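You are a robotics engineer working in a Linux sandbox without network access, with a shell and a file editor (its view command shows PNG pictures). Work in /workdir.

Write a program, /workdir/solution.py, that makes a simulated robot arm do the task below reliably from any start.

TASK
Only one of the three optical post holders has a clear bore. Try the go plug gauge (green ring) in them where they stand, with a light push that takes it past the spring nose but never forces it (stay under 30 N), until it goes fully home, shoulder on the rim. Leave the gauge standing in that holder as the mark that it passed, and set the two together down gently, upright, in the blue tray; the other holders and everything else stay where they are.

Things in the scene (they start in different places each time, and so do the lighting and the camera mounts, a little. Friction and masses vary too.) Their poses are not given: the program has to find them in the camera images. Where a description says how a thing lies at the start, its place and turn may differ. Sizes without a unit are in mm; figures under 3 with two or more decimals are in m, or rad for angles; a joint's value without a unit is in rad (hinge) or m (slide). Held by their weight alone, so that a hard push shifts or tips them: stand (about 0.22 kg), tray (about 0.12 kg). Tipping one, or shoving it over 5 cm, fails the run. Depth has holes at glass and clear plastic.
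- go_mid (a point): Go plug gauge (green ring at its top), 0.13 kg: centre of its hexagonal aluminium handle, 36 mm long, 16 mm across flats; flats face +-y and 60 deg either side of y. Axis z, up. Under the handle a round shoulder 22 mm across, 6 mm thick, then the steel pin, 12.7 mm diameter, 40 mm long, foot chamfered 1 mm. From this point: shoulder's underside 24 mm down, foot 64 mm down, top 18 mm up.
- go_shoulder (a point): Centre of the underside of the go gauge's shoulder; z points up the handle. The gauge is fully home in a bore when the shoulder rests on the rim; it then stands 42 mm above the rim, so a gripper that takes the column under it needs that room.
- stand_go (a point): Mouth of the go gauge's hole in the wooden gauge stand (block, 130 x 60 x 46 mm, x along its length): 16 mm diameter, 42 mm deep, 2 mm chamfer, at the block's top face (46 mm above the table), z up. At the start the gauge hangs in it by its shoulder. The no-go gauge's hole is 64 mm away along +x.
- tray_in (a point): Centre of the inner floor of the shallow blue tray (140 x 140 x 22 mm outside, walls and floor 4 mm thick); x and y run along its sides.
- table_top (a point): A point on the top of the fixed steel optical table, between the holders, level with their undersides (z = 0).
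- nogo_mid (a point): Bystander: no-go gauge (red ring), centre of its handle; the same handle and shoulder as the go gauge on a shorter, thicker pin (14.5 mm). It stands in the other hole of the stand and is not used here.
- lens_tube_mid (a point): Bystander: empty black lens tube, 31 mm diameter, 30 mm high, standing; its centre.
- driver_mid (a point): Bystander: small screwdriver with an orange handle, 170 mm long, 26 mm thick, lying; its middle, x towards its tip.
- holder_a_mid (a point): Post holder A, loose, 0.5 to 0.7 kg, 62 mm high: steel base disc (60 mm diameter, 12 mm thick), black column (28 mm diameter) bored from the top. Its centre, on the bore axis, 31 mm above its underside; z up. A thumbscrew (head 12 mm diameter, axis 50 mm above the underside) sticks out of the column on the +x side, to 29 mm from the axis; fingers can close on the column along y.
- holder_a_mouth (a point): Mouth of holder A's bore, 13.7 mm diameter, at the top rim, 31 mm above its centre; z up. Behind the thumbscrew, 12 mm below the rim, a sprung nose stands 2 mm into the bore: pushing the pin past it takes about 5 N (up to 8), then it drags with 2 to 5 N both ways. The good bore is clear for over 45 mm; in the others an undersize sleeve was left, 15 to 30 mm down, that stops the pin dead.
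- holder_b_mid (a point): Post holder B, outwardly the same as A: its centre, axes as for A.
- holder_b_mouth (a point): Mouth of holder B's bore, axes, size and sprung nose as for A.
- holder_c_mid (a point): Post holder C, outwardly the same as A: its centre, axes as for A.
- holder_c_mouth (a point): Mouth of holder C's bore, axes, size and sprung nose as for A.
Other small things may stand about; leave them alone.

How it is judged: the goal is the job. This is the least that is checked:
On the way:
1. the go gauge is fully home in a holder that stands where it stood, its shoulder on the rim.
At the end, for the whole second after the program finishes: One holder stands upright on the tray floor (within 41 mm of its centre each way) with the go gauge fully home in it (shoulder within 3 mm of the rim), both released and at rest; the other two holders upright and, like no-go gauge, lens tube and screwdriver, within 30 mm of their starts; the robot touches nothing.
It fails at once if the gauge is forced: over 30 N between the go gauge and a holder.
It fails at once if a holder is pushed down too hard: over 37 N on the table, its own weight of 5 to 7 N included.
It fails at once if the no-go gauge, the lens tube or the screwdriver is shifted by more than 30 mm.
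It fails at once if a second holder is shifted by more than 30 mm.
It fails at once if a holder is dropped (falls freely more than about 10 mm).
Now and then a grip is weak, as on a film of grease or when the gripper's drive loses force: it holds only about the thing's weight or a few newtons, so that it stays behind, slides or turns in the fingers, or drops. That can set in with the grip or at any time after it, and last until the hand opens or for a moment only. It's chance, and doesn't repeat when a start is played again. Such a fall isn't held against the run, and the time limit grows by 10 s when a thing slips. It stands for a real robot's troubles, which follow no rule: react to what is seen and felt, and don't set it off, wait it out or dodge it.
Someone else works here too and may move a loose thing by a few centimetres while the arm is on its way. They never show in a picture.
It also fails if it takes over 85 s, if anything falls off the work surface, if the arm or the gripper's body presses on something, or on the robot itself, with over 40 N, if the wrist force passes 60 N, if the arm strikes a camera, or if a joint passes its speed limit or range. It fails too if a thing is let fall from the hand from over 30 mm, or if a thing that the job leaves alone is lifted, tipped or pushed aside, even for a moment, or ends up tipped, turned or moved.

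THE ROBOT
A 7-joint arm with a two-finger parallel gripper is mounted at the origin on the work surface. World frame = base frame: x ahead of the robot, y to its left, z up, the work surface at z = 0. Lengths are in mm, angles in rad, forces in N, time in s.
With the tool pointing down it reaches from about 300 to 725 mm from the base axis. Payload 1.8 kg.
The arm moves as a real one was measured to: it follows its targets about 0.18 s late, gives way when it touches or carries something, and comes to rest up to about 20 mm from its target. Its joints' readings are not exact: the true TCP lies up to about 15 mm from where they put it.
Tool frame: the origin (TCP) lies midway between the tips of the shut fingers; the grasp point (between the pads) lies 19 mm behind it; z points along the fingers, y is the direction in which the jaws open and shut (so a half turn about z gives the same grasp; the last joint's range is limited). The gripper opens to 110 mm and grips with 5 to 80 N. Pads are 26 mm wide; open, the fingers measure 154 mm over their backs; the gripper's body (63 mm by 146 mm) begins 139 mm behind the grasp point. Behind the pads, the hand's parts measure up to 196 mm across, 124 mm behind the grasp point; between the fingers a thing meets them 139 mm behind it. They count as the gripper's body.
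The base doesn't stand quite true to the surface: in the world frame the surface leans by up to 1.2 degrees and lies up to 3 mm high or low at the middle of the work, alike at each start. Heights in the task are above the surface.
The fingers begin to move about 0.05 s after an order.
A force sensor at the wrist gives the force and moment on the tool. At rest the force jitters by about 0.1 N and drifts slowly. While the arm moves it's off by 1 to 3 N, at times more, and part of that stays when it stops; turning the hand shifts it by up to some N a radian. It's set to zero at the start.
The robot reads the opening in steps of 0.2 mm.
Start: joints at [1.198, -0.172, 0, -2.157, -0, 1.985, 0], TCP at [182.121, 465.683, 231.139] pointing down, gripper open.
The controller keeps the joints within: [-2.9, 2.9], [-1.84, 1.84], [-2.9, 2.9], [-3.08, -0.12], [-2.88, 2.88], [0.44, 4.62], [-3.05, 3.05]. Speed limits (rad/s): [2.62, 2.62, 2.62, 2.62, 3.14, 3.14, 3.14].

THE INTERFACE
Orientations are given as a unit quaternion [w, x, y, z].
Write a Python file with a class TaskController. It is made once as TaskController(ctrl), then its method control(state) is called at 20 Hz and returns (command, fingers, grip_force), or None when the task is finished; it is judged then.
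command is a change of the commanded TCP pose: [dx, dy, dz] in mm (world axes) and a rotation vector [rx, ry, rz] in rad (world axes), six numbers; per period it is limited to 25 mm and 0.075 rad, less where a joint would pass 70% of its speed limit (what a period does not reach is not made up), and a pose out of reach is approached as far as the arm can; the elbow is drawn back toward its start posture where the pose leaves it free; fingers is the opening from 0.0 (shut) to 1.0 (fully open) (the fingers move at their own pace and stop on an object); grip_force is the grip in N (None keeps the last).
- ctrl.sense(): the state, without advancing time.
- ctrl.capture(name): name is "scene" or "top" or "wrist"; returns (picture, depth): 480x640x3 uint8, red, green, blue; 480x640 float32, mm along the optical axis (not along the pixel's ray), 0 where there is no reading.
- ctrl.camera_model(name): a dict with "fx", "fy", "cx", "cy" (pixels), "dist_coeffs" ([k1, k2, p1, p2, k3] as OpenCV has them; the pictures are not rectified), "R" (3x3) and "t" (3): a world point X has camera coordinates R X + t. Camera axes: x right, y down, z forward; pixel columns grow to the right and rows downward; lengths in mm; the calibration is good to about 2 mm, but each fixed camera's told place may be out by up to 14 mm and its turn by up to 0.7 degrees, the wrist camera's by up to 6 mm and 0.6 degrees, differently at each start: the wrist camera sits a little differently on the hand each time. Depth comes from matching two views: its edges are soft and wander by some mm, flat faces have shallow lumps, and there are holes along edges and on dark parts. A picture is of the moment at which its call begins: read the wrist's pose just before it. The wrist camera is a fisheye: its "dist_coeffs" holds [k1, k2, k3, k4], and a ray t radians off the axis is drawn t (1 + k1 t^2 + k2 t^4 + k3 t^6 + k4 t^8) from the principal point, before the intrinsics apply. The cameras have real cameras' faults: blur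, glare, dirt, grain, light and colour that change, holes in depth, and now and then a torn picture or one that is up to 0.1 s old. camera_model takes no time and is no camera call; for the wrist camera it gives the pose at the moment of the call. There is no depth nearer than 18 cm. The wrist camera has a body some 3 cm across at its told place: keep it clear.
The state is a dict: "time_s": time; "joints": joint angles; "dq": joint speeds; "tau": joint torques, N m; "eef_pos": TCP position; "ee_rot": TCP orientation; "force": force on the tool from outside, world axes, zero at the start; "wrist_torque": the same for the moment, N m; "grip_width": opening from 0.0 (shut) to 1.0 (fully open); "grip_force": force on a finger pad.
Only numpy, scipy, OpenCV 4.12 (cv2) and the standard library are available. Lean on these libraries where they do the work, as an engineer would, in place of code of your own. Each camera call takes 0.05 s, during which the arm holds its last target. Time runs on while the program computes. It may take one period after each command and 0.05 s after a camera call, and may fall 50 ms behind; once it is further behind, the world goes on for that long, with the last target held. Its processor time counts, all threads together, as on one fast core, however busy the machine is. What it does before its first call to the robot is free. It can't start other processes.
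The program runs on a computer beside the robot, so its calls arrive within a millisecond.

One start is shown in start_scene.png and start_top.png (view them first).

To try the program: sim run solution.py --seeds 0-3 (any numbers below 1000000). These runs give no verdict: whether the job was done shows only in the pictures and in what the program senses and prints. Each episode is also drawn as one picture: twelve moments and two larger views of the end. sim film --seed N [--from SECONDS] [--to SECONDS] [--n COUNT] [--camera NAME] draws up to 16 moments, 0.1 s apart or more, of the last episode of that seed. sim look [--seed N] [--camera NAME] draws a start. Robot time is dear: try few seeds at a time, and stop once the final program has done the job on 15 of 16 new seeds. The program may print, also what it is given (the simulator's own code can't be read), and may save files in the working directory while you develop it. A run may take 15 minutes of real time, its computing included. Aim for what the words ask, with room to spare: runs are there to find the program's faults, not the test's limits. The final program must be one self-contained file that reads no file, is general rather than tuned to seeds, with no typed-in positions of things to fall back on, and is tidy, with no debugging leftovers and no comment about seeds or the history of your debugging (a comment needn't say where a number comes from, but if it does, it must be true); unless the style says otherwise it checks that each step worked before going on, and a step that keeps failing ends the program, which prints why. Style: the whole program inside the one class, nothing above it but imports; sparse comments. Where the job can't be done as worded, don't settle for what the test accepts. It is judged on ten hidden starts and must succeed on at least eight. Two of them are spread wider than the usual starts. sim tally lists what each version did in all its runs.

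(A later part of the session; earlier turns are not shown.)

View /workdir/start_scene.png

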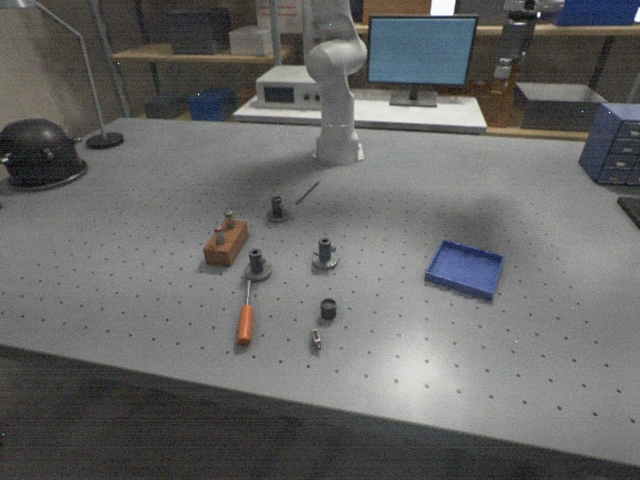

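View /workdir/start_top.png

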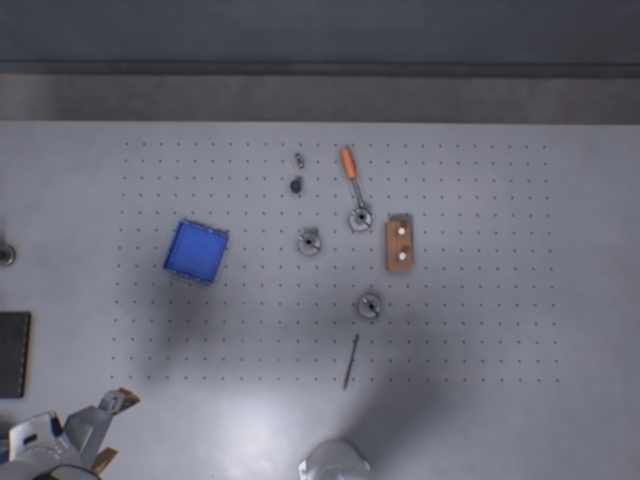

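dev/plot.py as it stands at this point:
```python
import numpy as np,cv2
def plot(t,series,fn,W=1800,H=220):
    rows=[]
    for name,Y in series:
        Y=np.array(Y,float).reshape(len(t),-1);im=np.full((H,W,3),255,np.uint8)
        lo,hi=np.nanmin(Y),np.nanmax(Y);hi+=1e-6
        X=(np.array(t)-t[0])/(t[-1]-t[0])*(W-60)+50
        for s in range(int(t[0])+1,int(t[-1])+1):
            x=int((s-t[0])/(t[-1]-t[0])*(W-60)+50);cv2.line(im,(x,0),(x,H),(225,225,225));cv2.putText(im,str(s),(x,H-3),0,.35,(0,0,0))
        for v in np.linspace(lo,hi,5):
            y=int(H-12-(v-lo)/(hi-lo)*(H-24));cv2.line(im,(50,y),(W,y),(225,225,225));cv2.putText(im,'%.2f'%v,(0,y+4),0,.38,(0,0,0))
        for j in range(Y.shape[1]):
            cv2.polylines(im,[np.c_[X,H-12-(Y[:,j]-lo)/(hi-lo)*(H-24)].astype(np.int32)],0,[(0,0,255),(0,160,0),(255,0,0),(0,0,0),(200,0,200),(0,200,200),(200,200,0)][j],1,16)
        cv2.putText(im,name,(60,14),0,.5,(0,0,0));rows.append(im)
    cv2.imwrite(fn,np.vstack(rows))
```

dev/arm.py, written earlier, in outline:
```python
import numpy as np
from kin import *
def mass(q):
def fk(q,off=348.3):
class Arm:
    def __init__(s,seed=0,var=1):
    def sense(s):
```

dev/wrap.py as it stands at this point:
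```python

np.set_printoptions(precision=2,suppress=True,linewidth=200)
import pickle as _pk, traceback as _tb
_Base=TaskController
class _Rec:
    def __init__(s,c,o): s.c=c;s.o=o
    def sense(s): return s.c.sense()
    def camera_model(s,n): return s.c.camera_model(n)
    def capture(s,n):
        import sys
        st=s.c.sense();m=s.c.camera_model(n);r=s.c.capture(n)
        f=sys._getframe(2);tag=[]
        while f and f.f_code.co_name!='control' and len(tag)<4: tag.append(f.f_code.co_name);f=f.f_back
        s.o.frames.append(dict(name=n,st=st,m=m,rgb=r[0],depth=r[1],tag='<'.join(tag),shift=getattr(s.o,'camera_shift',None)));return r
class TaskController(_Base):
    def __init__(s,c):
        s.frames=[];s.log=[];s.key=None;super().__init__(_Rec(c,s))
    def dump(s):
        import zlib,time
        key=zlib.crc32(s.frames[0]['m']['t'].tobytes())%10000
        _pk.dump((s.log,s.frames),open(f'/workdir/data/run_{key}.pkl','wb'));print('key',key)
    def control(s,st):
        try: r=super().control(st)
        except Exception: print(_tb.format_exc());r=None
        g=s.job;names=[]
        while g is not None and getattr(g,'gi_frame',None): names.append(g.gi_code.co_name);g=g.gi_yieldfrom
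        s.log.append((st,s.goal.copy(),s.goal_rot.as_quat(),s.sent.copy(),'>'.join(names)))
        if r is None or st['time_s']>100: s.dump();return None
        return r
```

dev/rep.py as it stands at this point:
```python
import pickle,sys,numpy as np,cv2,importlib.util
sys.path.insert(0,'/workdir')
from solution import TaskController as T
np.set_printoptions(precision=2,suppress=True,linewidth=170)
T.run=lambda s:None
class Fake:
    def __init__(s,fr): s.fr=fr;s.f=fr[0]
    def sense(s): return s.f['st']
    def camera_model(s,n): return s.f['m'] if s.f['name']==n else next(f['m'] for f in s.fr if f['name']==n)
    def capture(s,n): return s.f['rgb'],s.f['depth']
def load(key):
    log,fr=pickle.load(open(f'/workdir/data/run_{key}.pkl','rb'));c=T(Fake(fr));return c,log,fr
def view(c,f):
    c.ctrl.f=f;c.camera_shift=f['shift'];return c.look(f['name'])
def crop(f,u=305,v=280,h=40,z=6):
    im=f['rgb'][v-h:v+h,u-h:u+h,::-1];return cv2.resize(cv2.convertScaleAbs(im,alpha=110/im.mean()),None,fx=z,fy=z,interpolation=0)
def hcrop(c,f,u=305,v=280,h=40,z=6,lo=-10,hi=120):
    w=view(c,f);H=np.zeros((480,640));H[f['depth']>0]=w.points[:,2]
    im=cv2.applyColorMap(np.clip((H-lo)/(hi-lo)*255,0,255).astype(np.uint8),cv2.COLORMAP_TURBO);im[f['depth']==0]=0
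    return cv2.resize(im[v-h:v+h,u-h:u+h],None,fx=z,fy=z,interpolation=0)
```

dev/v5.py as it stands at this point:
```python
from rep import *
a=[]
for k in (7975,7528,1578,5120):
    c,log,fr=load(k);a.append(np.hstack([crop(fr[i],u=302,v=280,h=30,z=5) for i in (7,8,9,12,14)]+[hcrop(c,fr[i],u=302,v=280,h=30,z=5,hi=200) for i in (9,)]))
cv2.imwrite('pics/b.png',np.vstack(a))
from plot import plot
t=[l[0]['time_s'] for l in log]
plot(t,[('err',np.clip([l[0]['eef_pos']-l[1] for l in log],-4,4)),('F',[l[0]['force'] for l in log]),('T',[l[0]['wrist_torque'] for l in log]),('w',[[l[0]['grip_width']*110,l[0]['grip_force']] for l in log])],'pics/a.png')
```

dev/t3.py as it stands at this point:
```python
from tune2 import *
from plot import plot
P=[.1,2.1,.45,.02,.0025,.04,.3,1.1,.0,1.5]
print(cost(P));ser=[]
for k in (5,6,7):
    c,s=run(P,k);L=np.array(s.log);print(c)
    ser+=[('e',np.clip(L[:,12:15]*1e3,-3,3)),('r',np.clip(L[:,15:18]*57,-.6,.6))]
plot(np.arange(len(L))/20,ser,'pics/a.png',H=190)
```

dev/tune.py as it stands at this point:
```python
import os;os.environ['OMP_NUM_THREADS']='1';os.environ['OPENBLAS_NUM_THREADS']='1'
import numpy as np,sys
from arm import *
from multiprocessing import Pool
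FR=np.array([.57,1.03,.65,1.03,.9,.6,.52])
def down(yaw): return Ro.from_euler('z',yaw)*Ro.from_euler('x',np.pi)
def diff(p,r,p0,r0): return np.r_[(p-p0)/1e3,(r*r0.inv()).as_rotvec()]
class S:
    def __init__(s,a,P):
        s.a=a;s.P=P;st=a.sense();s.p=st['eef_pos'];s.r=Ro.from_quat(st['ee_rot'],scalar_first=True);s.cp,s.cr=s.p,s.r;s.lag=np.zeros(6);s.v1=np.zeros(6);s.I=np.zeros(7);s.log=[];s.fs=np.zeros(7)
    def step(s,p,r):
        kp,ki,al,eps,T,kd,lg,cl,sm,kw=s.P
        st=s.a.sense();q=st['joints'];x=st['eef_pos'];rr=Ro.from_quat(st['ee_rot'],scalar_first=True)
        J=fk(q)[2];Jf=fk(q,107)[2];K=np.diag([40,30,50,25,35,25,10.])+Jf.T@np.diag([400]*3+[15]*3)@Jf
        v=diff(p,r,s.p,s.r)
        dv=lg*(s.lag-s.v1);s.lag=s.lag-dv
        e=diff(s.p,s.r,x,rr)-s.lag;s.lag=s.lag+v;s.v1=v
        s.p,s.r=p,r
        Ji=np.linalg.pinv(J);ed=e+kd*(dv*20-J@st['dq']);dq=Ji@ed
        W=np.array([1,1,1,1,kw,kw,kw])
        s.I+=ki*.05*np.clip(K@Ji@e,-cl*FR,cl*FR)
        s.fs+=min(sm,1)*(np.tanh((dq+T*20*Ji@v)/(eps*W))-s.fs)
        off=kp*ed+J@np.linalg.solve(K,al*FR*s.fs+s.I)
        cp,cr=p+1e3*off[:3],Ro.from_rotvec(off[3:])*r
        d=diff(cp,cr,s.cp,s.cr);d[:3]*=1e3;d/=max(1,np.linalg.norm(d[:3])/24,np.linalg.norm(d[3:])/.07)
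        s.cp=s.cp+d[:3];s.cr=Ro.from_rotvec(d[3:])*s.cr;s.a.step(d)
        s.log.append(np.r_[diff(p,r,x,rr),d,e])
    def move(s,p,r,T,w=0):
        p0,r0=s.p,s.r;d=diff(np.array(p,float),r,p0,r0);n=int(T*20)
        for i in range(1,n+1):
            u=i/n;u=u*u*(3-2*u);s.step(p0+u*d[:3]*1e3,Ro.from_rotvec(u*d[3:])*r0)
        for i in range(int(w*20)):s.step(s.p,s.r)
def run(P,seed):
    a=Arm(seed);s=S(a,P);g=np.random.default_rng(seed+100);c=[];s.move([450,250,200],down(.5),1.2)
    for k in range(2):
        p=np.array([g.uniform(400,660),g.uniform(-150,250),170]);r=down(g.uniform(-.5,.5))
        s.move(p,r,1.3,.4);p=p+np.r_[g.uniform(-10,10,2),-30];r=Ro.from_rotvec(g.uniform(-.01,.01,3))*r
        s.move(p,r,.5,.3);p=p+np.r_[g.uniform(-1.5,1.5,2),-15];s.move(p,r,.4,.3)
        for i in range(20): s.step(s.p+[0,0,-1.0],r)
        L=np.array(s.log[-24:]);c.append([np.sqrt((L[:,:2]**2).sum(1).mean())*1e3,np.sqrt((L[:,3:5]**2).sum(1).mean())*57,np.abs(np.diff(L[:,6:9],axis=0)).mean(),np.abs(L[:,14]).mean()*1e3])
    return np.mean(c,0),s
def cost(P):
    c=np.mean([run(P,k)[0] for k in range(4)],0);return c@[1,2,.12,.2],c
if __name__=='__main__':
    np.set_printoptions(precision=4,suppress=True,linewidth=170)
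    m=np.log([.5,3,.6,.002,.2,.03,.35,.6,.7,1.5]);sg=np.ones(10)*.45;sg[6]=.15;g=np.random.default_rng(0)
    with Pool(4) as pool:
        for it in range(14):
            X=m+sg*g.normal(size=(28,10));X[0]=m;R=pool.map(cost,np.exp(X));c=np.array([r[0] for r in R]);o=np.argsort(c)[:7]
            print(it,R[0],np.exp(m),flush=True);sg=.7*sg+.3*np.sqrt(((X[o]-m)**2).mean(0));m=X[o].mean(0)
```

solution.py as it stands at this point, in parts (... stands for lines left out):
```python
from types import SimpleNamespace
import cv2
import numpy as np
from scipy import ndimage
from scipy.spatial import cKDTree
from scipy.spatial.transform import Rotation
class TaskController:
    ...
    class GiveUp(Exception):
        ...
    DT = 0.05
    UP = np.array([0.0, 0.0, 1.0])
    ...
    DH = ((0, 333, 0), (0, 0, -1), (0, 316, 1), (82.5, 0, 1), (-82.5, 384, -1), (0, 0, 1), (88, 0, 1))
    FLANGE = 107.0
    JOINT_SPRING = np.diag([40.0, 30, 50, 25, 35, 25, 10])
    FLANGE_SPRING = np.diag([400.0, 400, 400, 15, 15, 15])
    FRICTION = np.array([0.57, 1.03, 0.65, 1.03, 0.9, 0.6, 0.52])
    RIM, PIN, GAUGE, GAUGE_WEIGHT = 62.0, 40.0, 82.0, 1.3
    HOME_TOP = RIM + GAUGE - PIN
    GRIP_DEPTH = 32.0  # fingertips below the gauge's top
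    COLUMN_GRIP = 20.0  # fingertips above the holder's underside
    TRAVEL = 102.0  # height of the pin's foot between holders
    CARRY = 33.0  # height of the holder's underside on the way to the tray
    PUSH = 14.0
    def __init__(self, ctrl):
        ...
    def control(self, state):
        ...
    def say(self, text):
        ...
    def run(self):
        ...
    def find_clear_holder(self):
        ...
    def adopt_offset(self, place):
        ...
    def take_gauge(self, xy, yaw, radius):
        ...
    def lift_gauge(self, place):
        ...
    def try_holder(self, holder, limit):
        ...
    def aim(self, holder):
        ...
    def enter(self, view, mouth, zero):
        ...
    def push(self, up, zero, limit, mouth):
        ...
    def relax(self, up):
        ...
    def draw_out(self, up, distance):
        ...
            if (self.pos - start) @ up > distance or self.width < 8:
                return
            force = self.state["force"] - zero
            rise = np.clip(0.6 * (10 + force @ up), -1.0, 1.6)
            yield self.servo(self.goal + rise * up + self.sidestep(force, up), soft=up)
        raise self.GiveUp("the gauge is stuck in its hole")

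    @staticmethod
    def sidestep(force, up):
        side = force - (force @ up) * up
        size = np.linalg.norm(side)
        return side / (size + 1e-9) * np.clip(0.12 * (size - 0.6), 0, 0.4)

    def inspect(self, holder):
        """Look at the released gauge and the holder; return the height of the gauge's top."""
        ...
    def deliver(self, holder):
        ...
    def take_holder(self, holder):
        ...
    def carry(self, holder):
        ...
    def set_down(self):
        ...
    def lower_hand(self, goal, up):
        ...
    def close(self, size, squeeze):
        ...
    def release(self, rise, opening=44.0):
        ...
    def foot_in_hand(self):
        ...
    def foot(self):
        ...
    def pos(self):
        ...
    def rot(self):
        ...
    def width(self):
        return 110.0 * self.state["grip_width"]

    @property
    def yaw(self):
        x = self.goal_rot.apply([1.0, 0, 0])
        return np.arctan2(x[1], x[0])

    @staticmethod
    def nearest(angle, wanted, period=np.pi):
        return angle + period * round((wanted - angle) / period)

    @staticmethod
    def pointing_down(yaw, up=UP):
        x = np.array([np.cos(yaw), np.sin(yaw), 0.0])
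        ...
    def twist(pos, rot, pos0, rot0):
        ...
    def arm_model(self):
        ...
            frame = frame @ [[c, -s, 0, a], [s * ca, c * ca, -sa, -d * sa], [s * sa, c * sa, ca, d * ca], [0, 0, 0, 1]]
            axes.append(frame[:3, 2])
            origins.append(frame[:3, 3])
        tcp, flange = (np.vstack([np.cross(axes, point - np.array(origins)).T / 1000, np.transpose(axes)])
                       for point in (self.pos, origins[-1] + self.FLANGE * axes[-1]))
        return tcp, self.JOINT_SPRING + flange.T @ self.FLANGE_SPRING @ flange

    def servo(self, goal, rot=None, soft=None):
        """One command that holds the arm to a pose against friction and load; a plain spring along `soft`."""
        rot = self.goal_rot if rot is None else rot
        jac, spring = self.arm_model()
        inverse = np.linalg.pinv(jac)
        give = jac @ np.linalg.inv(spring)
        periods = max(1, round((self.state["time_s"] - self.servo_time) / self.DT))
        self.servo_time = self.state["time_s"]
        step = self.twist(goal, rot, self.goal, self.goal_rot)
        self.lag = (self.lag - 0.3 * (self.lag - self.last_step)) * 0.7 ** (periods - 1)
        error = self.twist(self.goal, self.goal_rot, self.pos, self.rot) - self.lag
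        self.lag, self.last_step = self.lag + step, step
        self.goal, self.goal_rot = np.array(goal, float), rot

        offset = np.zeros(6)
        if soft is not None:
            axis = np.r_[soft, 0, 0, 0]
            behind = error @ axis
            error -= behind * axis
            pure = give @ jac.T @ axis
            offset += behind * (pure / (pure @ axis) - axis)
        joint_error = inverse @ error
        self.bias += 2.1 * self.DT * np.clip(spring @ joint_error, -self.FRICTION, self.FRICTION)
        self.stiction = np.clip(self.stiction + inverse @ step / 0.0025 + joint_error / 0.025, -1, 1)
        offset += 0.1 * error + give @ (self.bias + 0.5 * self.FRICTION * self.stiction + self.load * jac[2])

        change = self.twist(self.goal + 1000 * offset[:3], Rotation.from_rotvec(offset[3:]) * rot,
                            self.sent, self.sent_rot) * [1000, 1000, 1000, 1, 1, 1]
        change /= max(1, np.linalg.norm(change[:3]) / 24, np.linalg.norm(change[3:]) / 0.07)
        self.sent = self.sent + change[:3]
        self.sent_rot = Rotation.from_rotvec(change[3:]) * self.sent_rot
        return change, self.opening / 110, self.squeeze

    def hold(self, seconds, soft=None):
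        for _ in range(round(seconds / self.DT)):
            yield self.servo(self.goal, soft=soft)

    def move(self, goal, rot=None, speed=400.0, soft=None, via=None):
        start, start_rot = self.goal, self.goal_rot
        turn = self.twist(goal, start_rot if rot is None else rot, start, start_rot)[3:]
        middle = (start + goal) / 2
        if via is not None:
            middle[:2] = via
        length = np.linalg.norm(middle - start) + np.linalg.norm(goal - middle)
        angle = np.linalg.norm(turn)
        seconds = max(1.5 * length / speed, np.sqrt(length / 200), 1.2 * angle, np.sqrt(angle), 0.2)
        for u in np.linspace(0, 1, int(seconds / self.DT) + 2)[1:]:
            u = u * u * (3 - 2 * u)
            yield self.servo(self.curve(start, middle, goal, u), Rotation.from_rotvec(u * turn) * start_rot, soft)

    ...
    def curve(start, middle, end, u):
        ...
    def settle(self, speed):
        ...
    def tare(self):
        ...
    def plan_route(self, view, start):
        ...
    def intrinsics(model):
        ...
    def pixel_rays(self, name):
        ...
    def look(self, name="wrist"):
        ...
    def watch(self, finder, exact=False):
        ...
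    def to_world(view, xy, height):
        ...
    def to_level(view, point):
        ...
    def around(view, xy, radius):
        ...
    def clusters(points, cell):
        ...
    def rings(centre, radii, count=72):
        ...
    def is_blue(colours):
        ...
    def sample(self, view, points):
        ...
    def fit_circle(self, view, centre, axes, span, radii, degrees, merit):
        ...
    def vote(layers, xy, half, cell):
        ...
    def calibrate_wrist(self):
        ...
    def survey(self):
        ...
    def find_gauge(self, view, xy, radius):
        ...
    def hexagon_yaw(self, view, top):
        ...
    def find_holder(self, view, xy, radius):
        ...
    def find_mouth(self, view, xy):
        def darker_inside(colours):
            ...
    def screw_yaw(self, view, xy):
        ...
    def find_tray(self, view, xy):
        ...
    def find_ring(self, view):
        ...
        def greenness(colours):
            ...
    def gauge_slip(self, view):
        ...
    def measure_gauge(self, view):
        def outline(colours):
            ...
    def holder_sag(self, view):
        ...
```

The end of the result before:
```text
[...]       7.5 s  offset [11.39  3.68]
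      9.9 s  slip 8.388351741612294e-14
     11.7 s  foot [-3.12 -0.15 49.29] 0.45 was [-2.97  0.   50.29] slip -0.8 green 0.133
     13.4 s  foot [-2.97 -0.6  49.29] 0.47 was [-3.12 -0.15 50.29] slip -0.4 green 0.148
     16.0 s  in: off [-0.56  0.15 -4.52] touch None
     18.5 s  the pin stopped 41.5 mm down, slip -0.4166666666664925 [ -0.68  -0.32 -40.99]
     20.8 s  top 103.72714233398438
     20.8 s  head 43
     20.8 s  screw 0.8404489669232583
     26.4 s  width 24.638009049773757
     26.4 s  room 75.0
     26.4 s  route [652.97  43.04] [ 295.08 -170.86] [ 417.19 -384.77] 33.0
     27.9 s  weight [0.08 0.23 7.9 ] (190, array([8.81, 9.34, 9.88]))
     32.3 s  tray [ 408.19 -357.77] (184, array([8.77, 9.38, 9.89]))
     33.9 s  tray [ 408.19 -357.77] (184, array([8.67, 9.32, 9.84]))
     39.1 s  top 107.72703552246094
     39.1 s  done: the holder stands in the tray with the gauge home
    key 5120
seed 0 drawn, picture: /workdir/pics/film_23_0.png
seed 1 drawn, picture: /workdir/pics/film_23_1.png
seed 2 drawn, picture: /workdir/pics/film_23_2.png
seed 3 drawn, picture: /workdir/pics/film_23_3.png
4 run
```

```bash
cd /workdir; python3 - <<'E'
s=open('dev/wrap.py').read()
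s=s.replace("_pk.dump((s.log,s.frames),open(f'/workdir/data/run_{key}.pkl','wb'));print('key',key)","""import os,shutil
        d=f'/workdir/data/r{key}';shutil.rmtree(d,ignore_errors=True);os.makedirs(d)
        _pk.dump(s.log,open(d+'/log','wb'))
        for i,f in enumerate(s.frames): f['depth']=np.clip(f['depth']*20+.5,0,65535).astype(np.uint16);_pk.dump(f,open(d+'/f%03d'%i,'wb'))
        print('key',key)""")
open('dev/wrap.py','w').write(s)
s=open('dev/rep.py').read()
s=s.replace("    log,fr=pickle.load(open(f'/workdir/data/run_{key}.pkl','rb'));c=T(Fake(fr));return c,log,fr","""    import glob,os
    d=f'/workdir/data/r{key}'
    if os.path.exists(d):
        log=pickle.load(open(d+'/log','rb'));fr=[pickle.load(open(x,'rb')) for x in sorted(glob.glob(d+'/f*'))]
        for f in fr: f['depth']=f['depth'].astype(np.float32)/20
    else: log,fr=pickle.load(open(f'/workdir/data/run_{key}.pkl','rb'))
    c=T(Fake(fr));return c,log,fr""")
open('dev/rep.py','w').write(s)
E
cat > dev/sheet.py <<'E'
from rep import *
c,log,fr=load(sys.argv[1]);t0,t1=float(sys.argv[2]),float(sys.argv[3]);h=int(sys.argv[4]) if len(sys.argv)>4 else 40
fs=[f for f in fr if f['name']=='wrist' and t0<=f['st']['time_s']<=t1];fs=fs[::max(1,-(-len(fs)//24))];a=[]
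for f in fs:
    im=cv2.resize(crop(f,v=270,h=h,z=4),(320,320),interpolation=cv2.INTER_AREA);cv2.putText(im,'%.1f %s'%(f['st']['time_s'],f['tag'][:26]),(2,14),0,.5,(0,255,255));a.append(im)
while len(a)%6:a.append(a[0]*0)
cv2.imwrite('pics/b.png',np.vstack([np.hstack(a[i:i+6]) for i in range(0,len(a),6)]))
from plot import plot
log=[l for l in log if t0<=l[0]['time_s']<=t1];t=[l[0]['time_s'] for l in log]
from scipy.spatial.transform import Rotation as Ro
plot(t,[('z',[[l[0]['eef_pos'][2],l[1][2]] for l in log]),('err',np.clip([(l[0]['eef_pos']-l[1])[:2] for l in log],-4,4)),('rot',np.clip([np.degrees((Ro.from_quat(l[0]['ee_rot'],scalar_first=True)*Ro.from_quat(l[2]).inv()).as_rotvec()) for l in log],-1.5,1.5)),('F',[l[0]['force'] for l in log]),('T',[l[0]['wrist_torque'] for l in log]),('w',[[l[0]['grip_width']*110,l[0]['grip_force']] for l in log])],'pics/a.png',H=190)
E
python3 dev/sheet.py 1578 5 29; df -h . | tail -1
```

View /workdir/pics/b.png

View /workdir/pics/a.png

View /workdir/pics/film_23_1.png

```text
/dev/vda        252G  2.8G   79G   4% /
```

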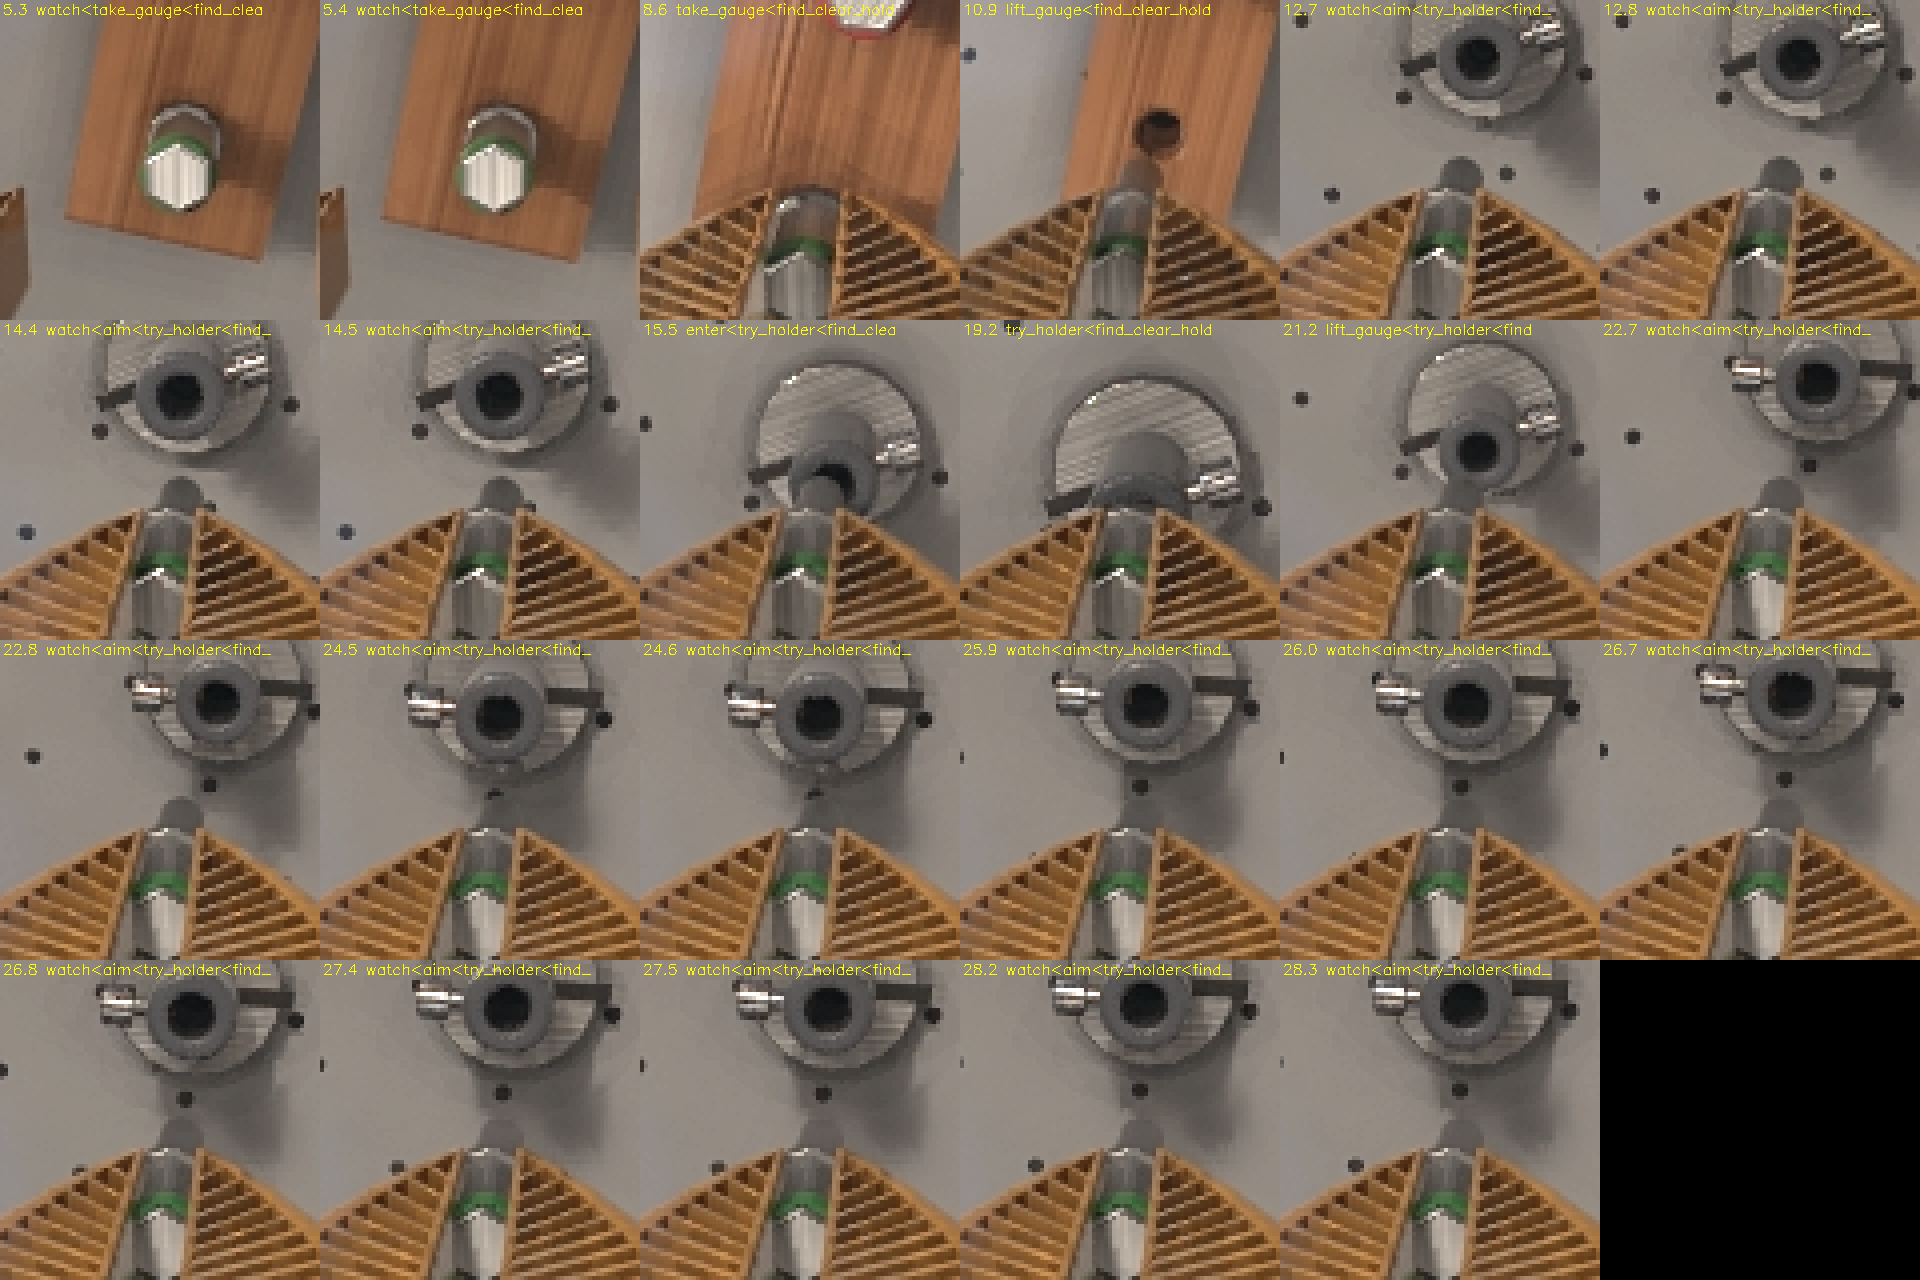

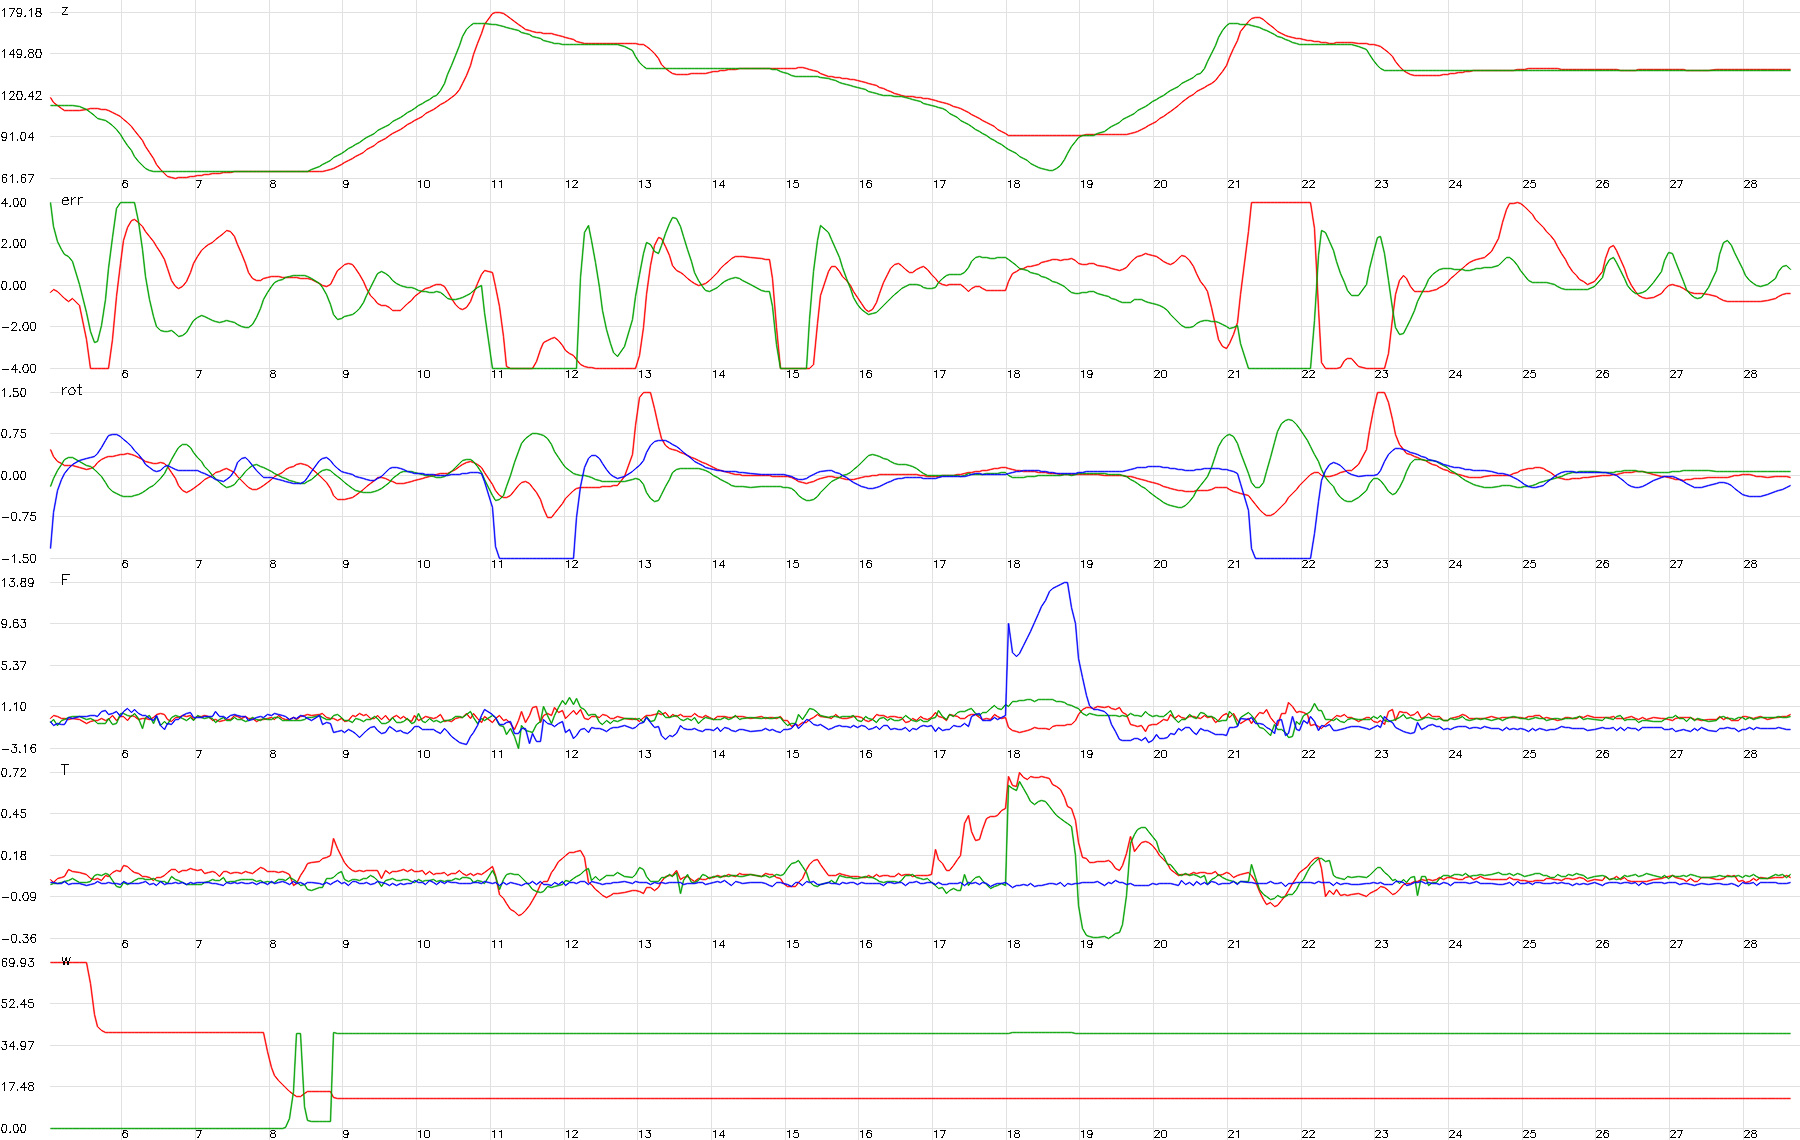

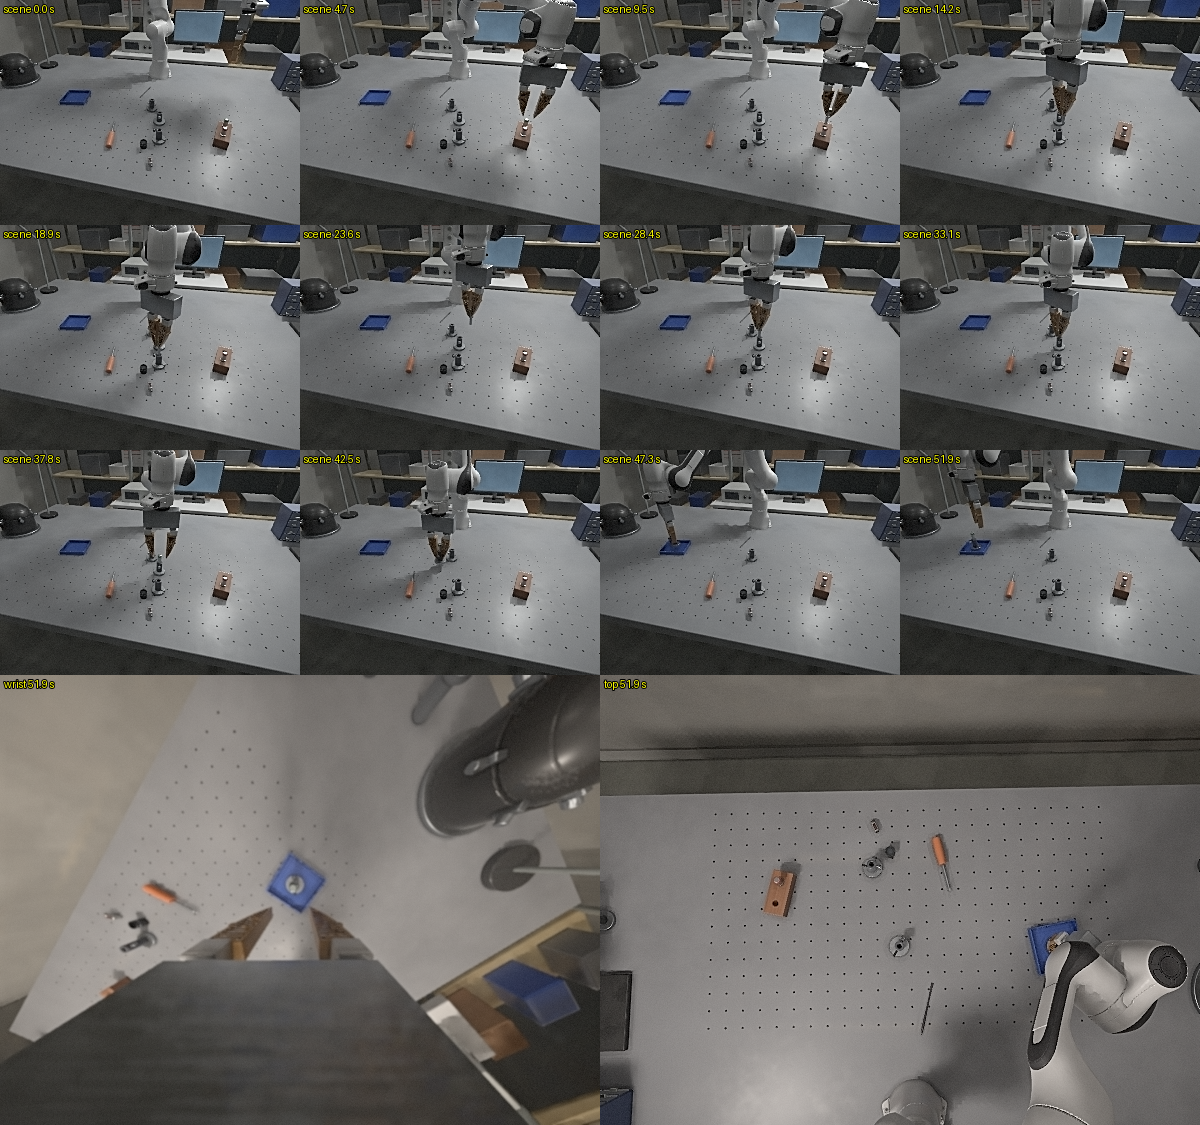

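```bash
cd /workdir; cp solution.py dev/v1_solution.py; python3 - <<'E'
s=open('solution.py').read()
i=s.index("    def move(self");j=s.index("    @staticmethod\n    def curve")
s=s[:i]+'''    def move(self, goal, rot=None, speed=420.0, soft=None, via=None):
        start, start_rot = self.goal, self.goal_rot
        turn = self.twist(goal, start_rot if rot is None else rot, start, start_rot)[3:]
        middle = (start + goal) / 2
        if via is not None:
            middle[:2] = via
        length = 2 * max(np.linalg.norm(middle - start), np.linalg.norm(goal - middle))
        angle = np.linalg.norm(turn)
        cruise = max(length / speed, angle / 1.2)
        ramp = max(np.sqrt(min(length, 0.6 * speed) / 700), 0.6 * np.sqrt(min(angle, 1)), 0.2)
        pace = np.convolve(np.ones(int(np.ceil(max(cruise, ramp) / self.DT))), np.hanning(round(ramp / self.DT) + 2)[1:-1])
        for u in np.r_[np.cumsum(pace) / pace.sum(), 1]:
            yield self.servo(self.curve(start, middle, goal, u), Rotation.from_rotvec(u * turn) * start_rot, soft, smooth=True)

'''+s[j:]
s=s.replace("def servo(self, goal, rot=None, soft=None):","def servo(self, goal, rot=None, soft=None, smooth=False):")
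s=s.replace("""        self.lag = (self.lag - 0.3 * (self.lag - self.last_step)) * 0.7 ** (periods - 1)
""","""        P=self.P
        offset = P[0] * (step - self.last_step) * smooth * [1,1,1,P[1],P[1],P[1]]
        self.lag = (self.lag - P[2] * (self.lag - self.last_step)) * 0.7 ** (periods - 1)
""").replace("        offset = np.zeros(6)\n        if soft","        if soft")
s=s.replace("self.bias += 2.1 * self.DT *","self.bias += P[3] / (1 + P[4]*np.linalg.norm(self.lag[:3])) * self.DT *").replace("step / 0.0025 + joint_error / 0.025","step / P[5] + joint_error / P[6]").replace("0.1 * error + give @ (self.bias + 0.5 *","P[7] * error + give @ (self.bias + P[8] *")
open('dev/soltune.py','w').write(s)
E
cat > dev/tune4.py <<'E'
import os;os.environ['OMP_NUM_THREADS']='1';os.environ['OPENBLAS_NUM_THREADS']='1'
import numpy as np
from arm import *
from soltune import TaskController as T
from multiprocessing import Pool
T.pixel_rays=lambda s,n:None;T.run=lambda s:None
def run(P,seed):
    a=Arm(seed);c=T(a);c.P=P;g=np.random.default_rng(seed+100);L=[];out=[]
    def go(gen):
        for cmd in gen:
            a.step(cmd[0]);c.state=a.sense();L.append(c.twist(c.pos,c.rot,c.goal,c.goal_rot)*[1e3,1e3,1e3,57,57,57])
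    def rest(t):
        go(c.hold(t));return np.array(L[-int(t*20)+4:])
    go(c.move(np.array([450,250,200.]),c.pointing_down(.5)))
    for k in range(2):
        p=np.array([g.uniform(400,660),g.uniform(-150,250),160]);r=c.pointing_down(g.uniform(-.5,.5))
        go(c.move(p,r));A=rest(.5)
        p=p+np.r_[g.uniform(-10,10,2),-20];go(c.move(p,Ro.from_rotvec(g.uniform(-.01,.01,3))*r));B=rest(.6)
        p=p+[26,0,-5];go(c.move(p));go(c.hold(.25))
        go(c.servo(c.goal-[0,0,.8]) for i in range(22));D=np.array(L[-10:])
        go(c.move(c.goal-[0,0,45],speed=80));E=rest(.6)
        n=lambda X:np.linalg.norm(X,axis=1).mean()
        out.append([n(A[:,:3]),n(B[:,:3]),n(D[:,:2]),n(D[:,3:5]),n(E[:,:2]),abs(E[:,2]).mean()])
    return np.mean(out,0),np.array(L)
def cost(P):
    c=np.mean([run(P,k)[0] for k in range(5)],0);return c@[.1,.2,1,2,.3,.15],c
if __name__=='__main__':
    np.set_printoptions(precision=4,suppress=True,linewidth=170)
    print(cost([0,0,.3,2.1,0,.0025,.025,.1,.5]))
    m=np.log([3,.5,.3,2.3,30,.0025,.025,.15,.6]);sg=np.ones(9)*.4;sg[2]=.08;g=np.random.default_rng(0)
    with Pool(4) as pool:
        for it in range(10):
            X=m+sg*g.normal(size=(24,9));X[0]=m;R=pool.map(cost,np.exp(X));c=np.array([r[0] for r in R]);o=np.argsort(c)[:6]
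            print(it,R[0],np.exp(m),flush=True);sg=.7*sg+.3*np.sqrt(((X[o]-m)**2).mean(0));m=X[o].mean(0)
E
time python3 dev/tune4.py
```

```text
(np.float64(4.03482564658982), array([6.4492, 3.4752, 1.4507, 0.3266, 0.6028, 2.7336]))
0 (np.float64(2.9363524549292843), array([3.6246, 2.3008, 1.2002, 0.27  , 0.5852, 1.3203])) [ 3.      0.5     0.3     2.3    30.      0.0025  0.025   0.15    0.6   ]
1 (np.float64(2.5863822118098776), array([3.0719, 2.1943, 1.0366, 0.2436, 0.4873, 1.1359])) [ 2.8963  0.4683  0.3047  1.4091 26.3688  0.0028  0.0239  0.2042  0.5898]
2 (np.float64(2.1166998880935837), array([2.632 , 1.7964, 0.9555, 0.1824, 0.4514, 0.2573])) [ 3.639   0.5661  0.291   1.2309 28.9237  0.0028  0.0188  0.2778  0.6742]
3 (np.float64(1.8442527525516839), array([2.4384, 1.6164, 0.7914, 0.1595, 0.4614, 0.1891])) [ 3.7716  0.5238  0.2908  0.9266 34.9174  0.0025  0.0169  0.2974  0.7091]
4 (np.float64(1.6473758822371787), array([2.202 , 1.6314, 0.716 , 0.1187, 0.3927, 0.1983])) [ 5.0937  0.5275  0.2887  0.8727 42.4281  0.0021  0.0135  0.3424  0.7952]
5 (np.float64(1.5995294537377842), array([2.2442, 1.4408, 0.6577, 0.1344, 0.4203, 0.2289])) [ 4.4909  0.4649  0.2937  0.4546 41.7729  0.002   0.0116  0.3648  0.7376]
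6 (np.float64(1.4659630752700799), array([2.1594, 1.4447, 0.581 , 0.1135, 0.4033, 0.2142])) [ 4.7648  0.4766  0.2958  0.3882 46.6104  0.0021  0.0136  0.4104  0.7895]
7 (np.float64(1.4262253755122904), array([2.0783, 1.4537, 0.55  , 0.1123, 0.4069, 0.2068])) [ 4.5245  0.4924  0.2989  0.3421 52.9899  0.0021  0.0133  0.4526  0.7895]
8 (np.float64(1.4444535370918934), array([1.9953, 1.424 , 0.5863, 0.1078, 0.3963, 0.2617])) [ 4.642   0.5004  0.2902  0.286  55.1211  0.0024  0.015   0.5085  0.8146]
9 (np.float64(1.437988685568367), array([2.0213, 1.4466, 0.5726, 0.1075, 0.4049, 0.2501])) [ 4.6616  0.5318  0.295   0.2735 58.3916  0.0022  0.0153  0.5456  0.799 ]

real	6m37.766s
user	25m40.716s
sys	0m0.174s
```

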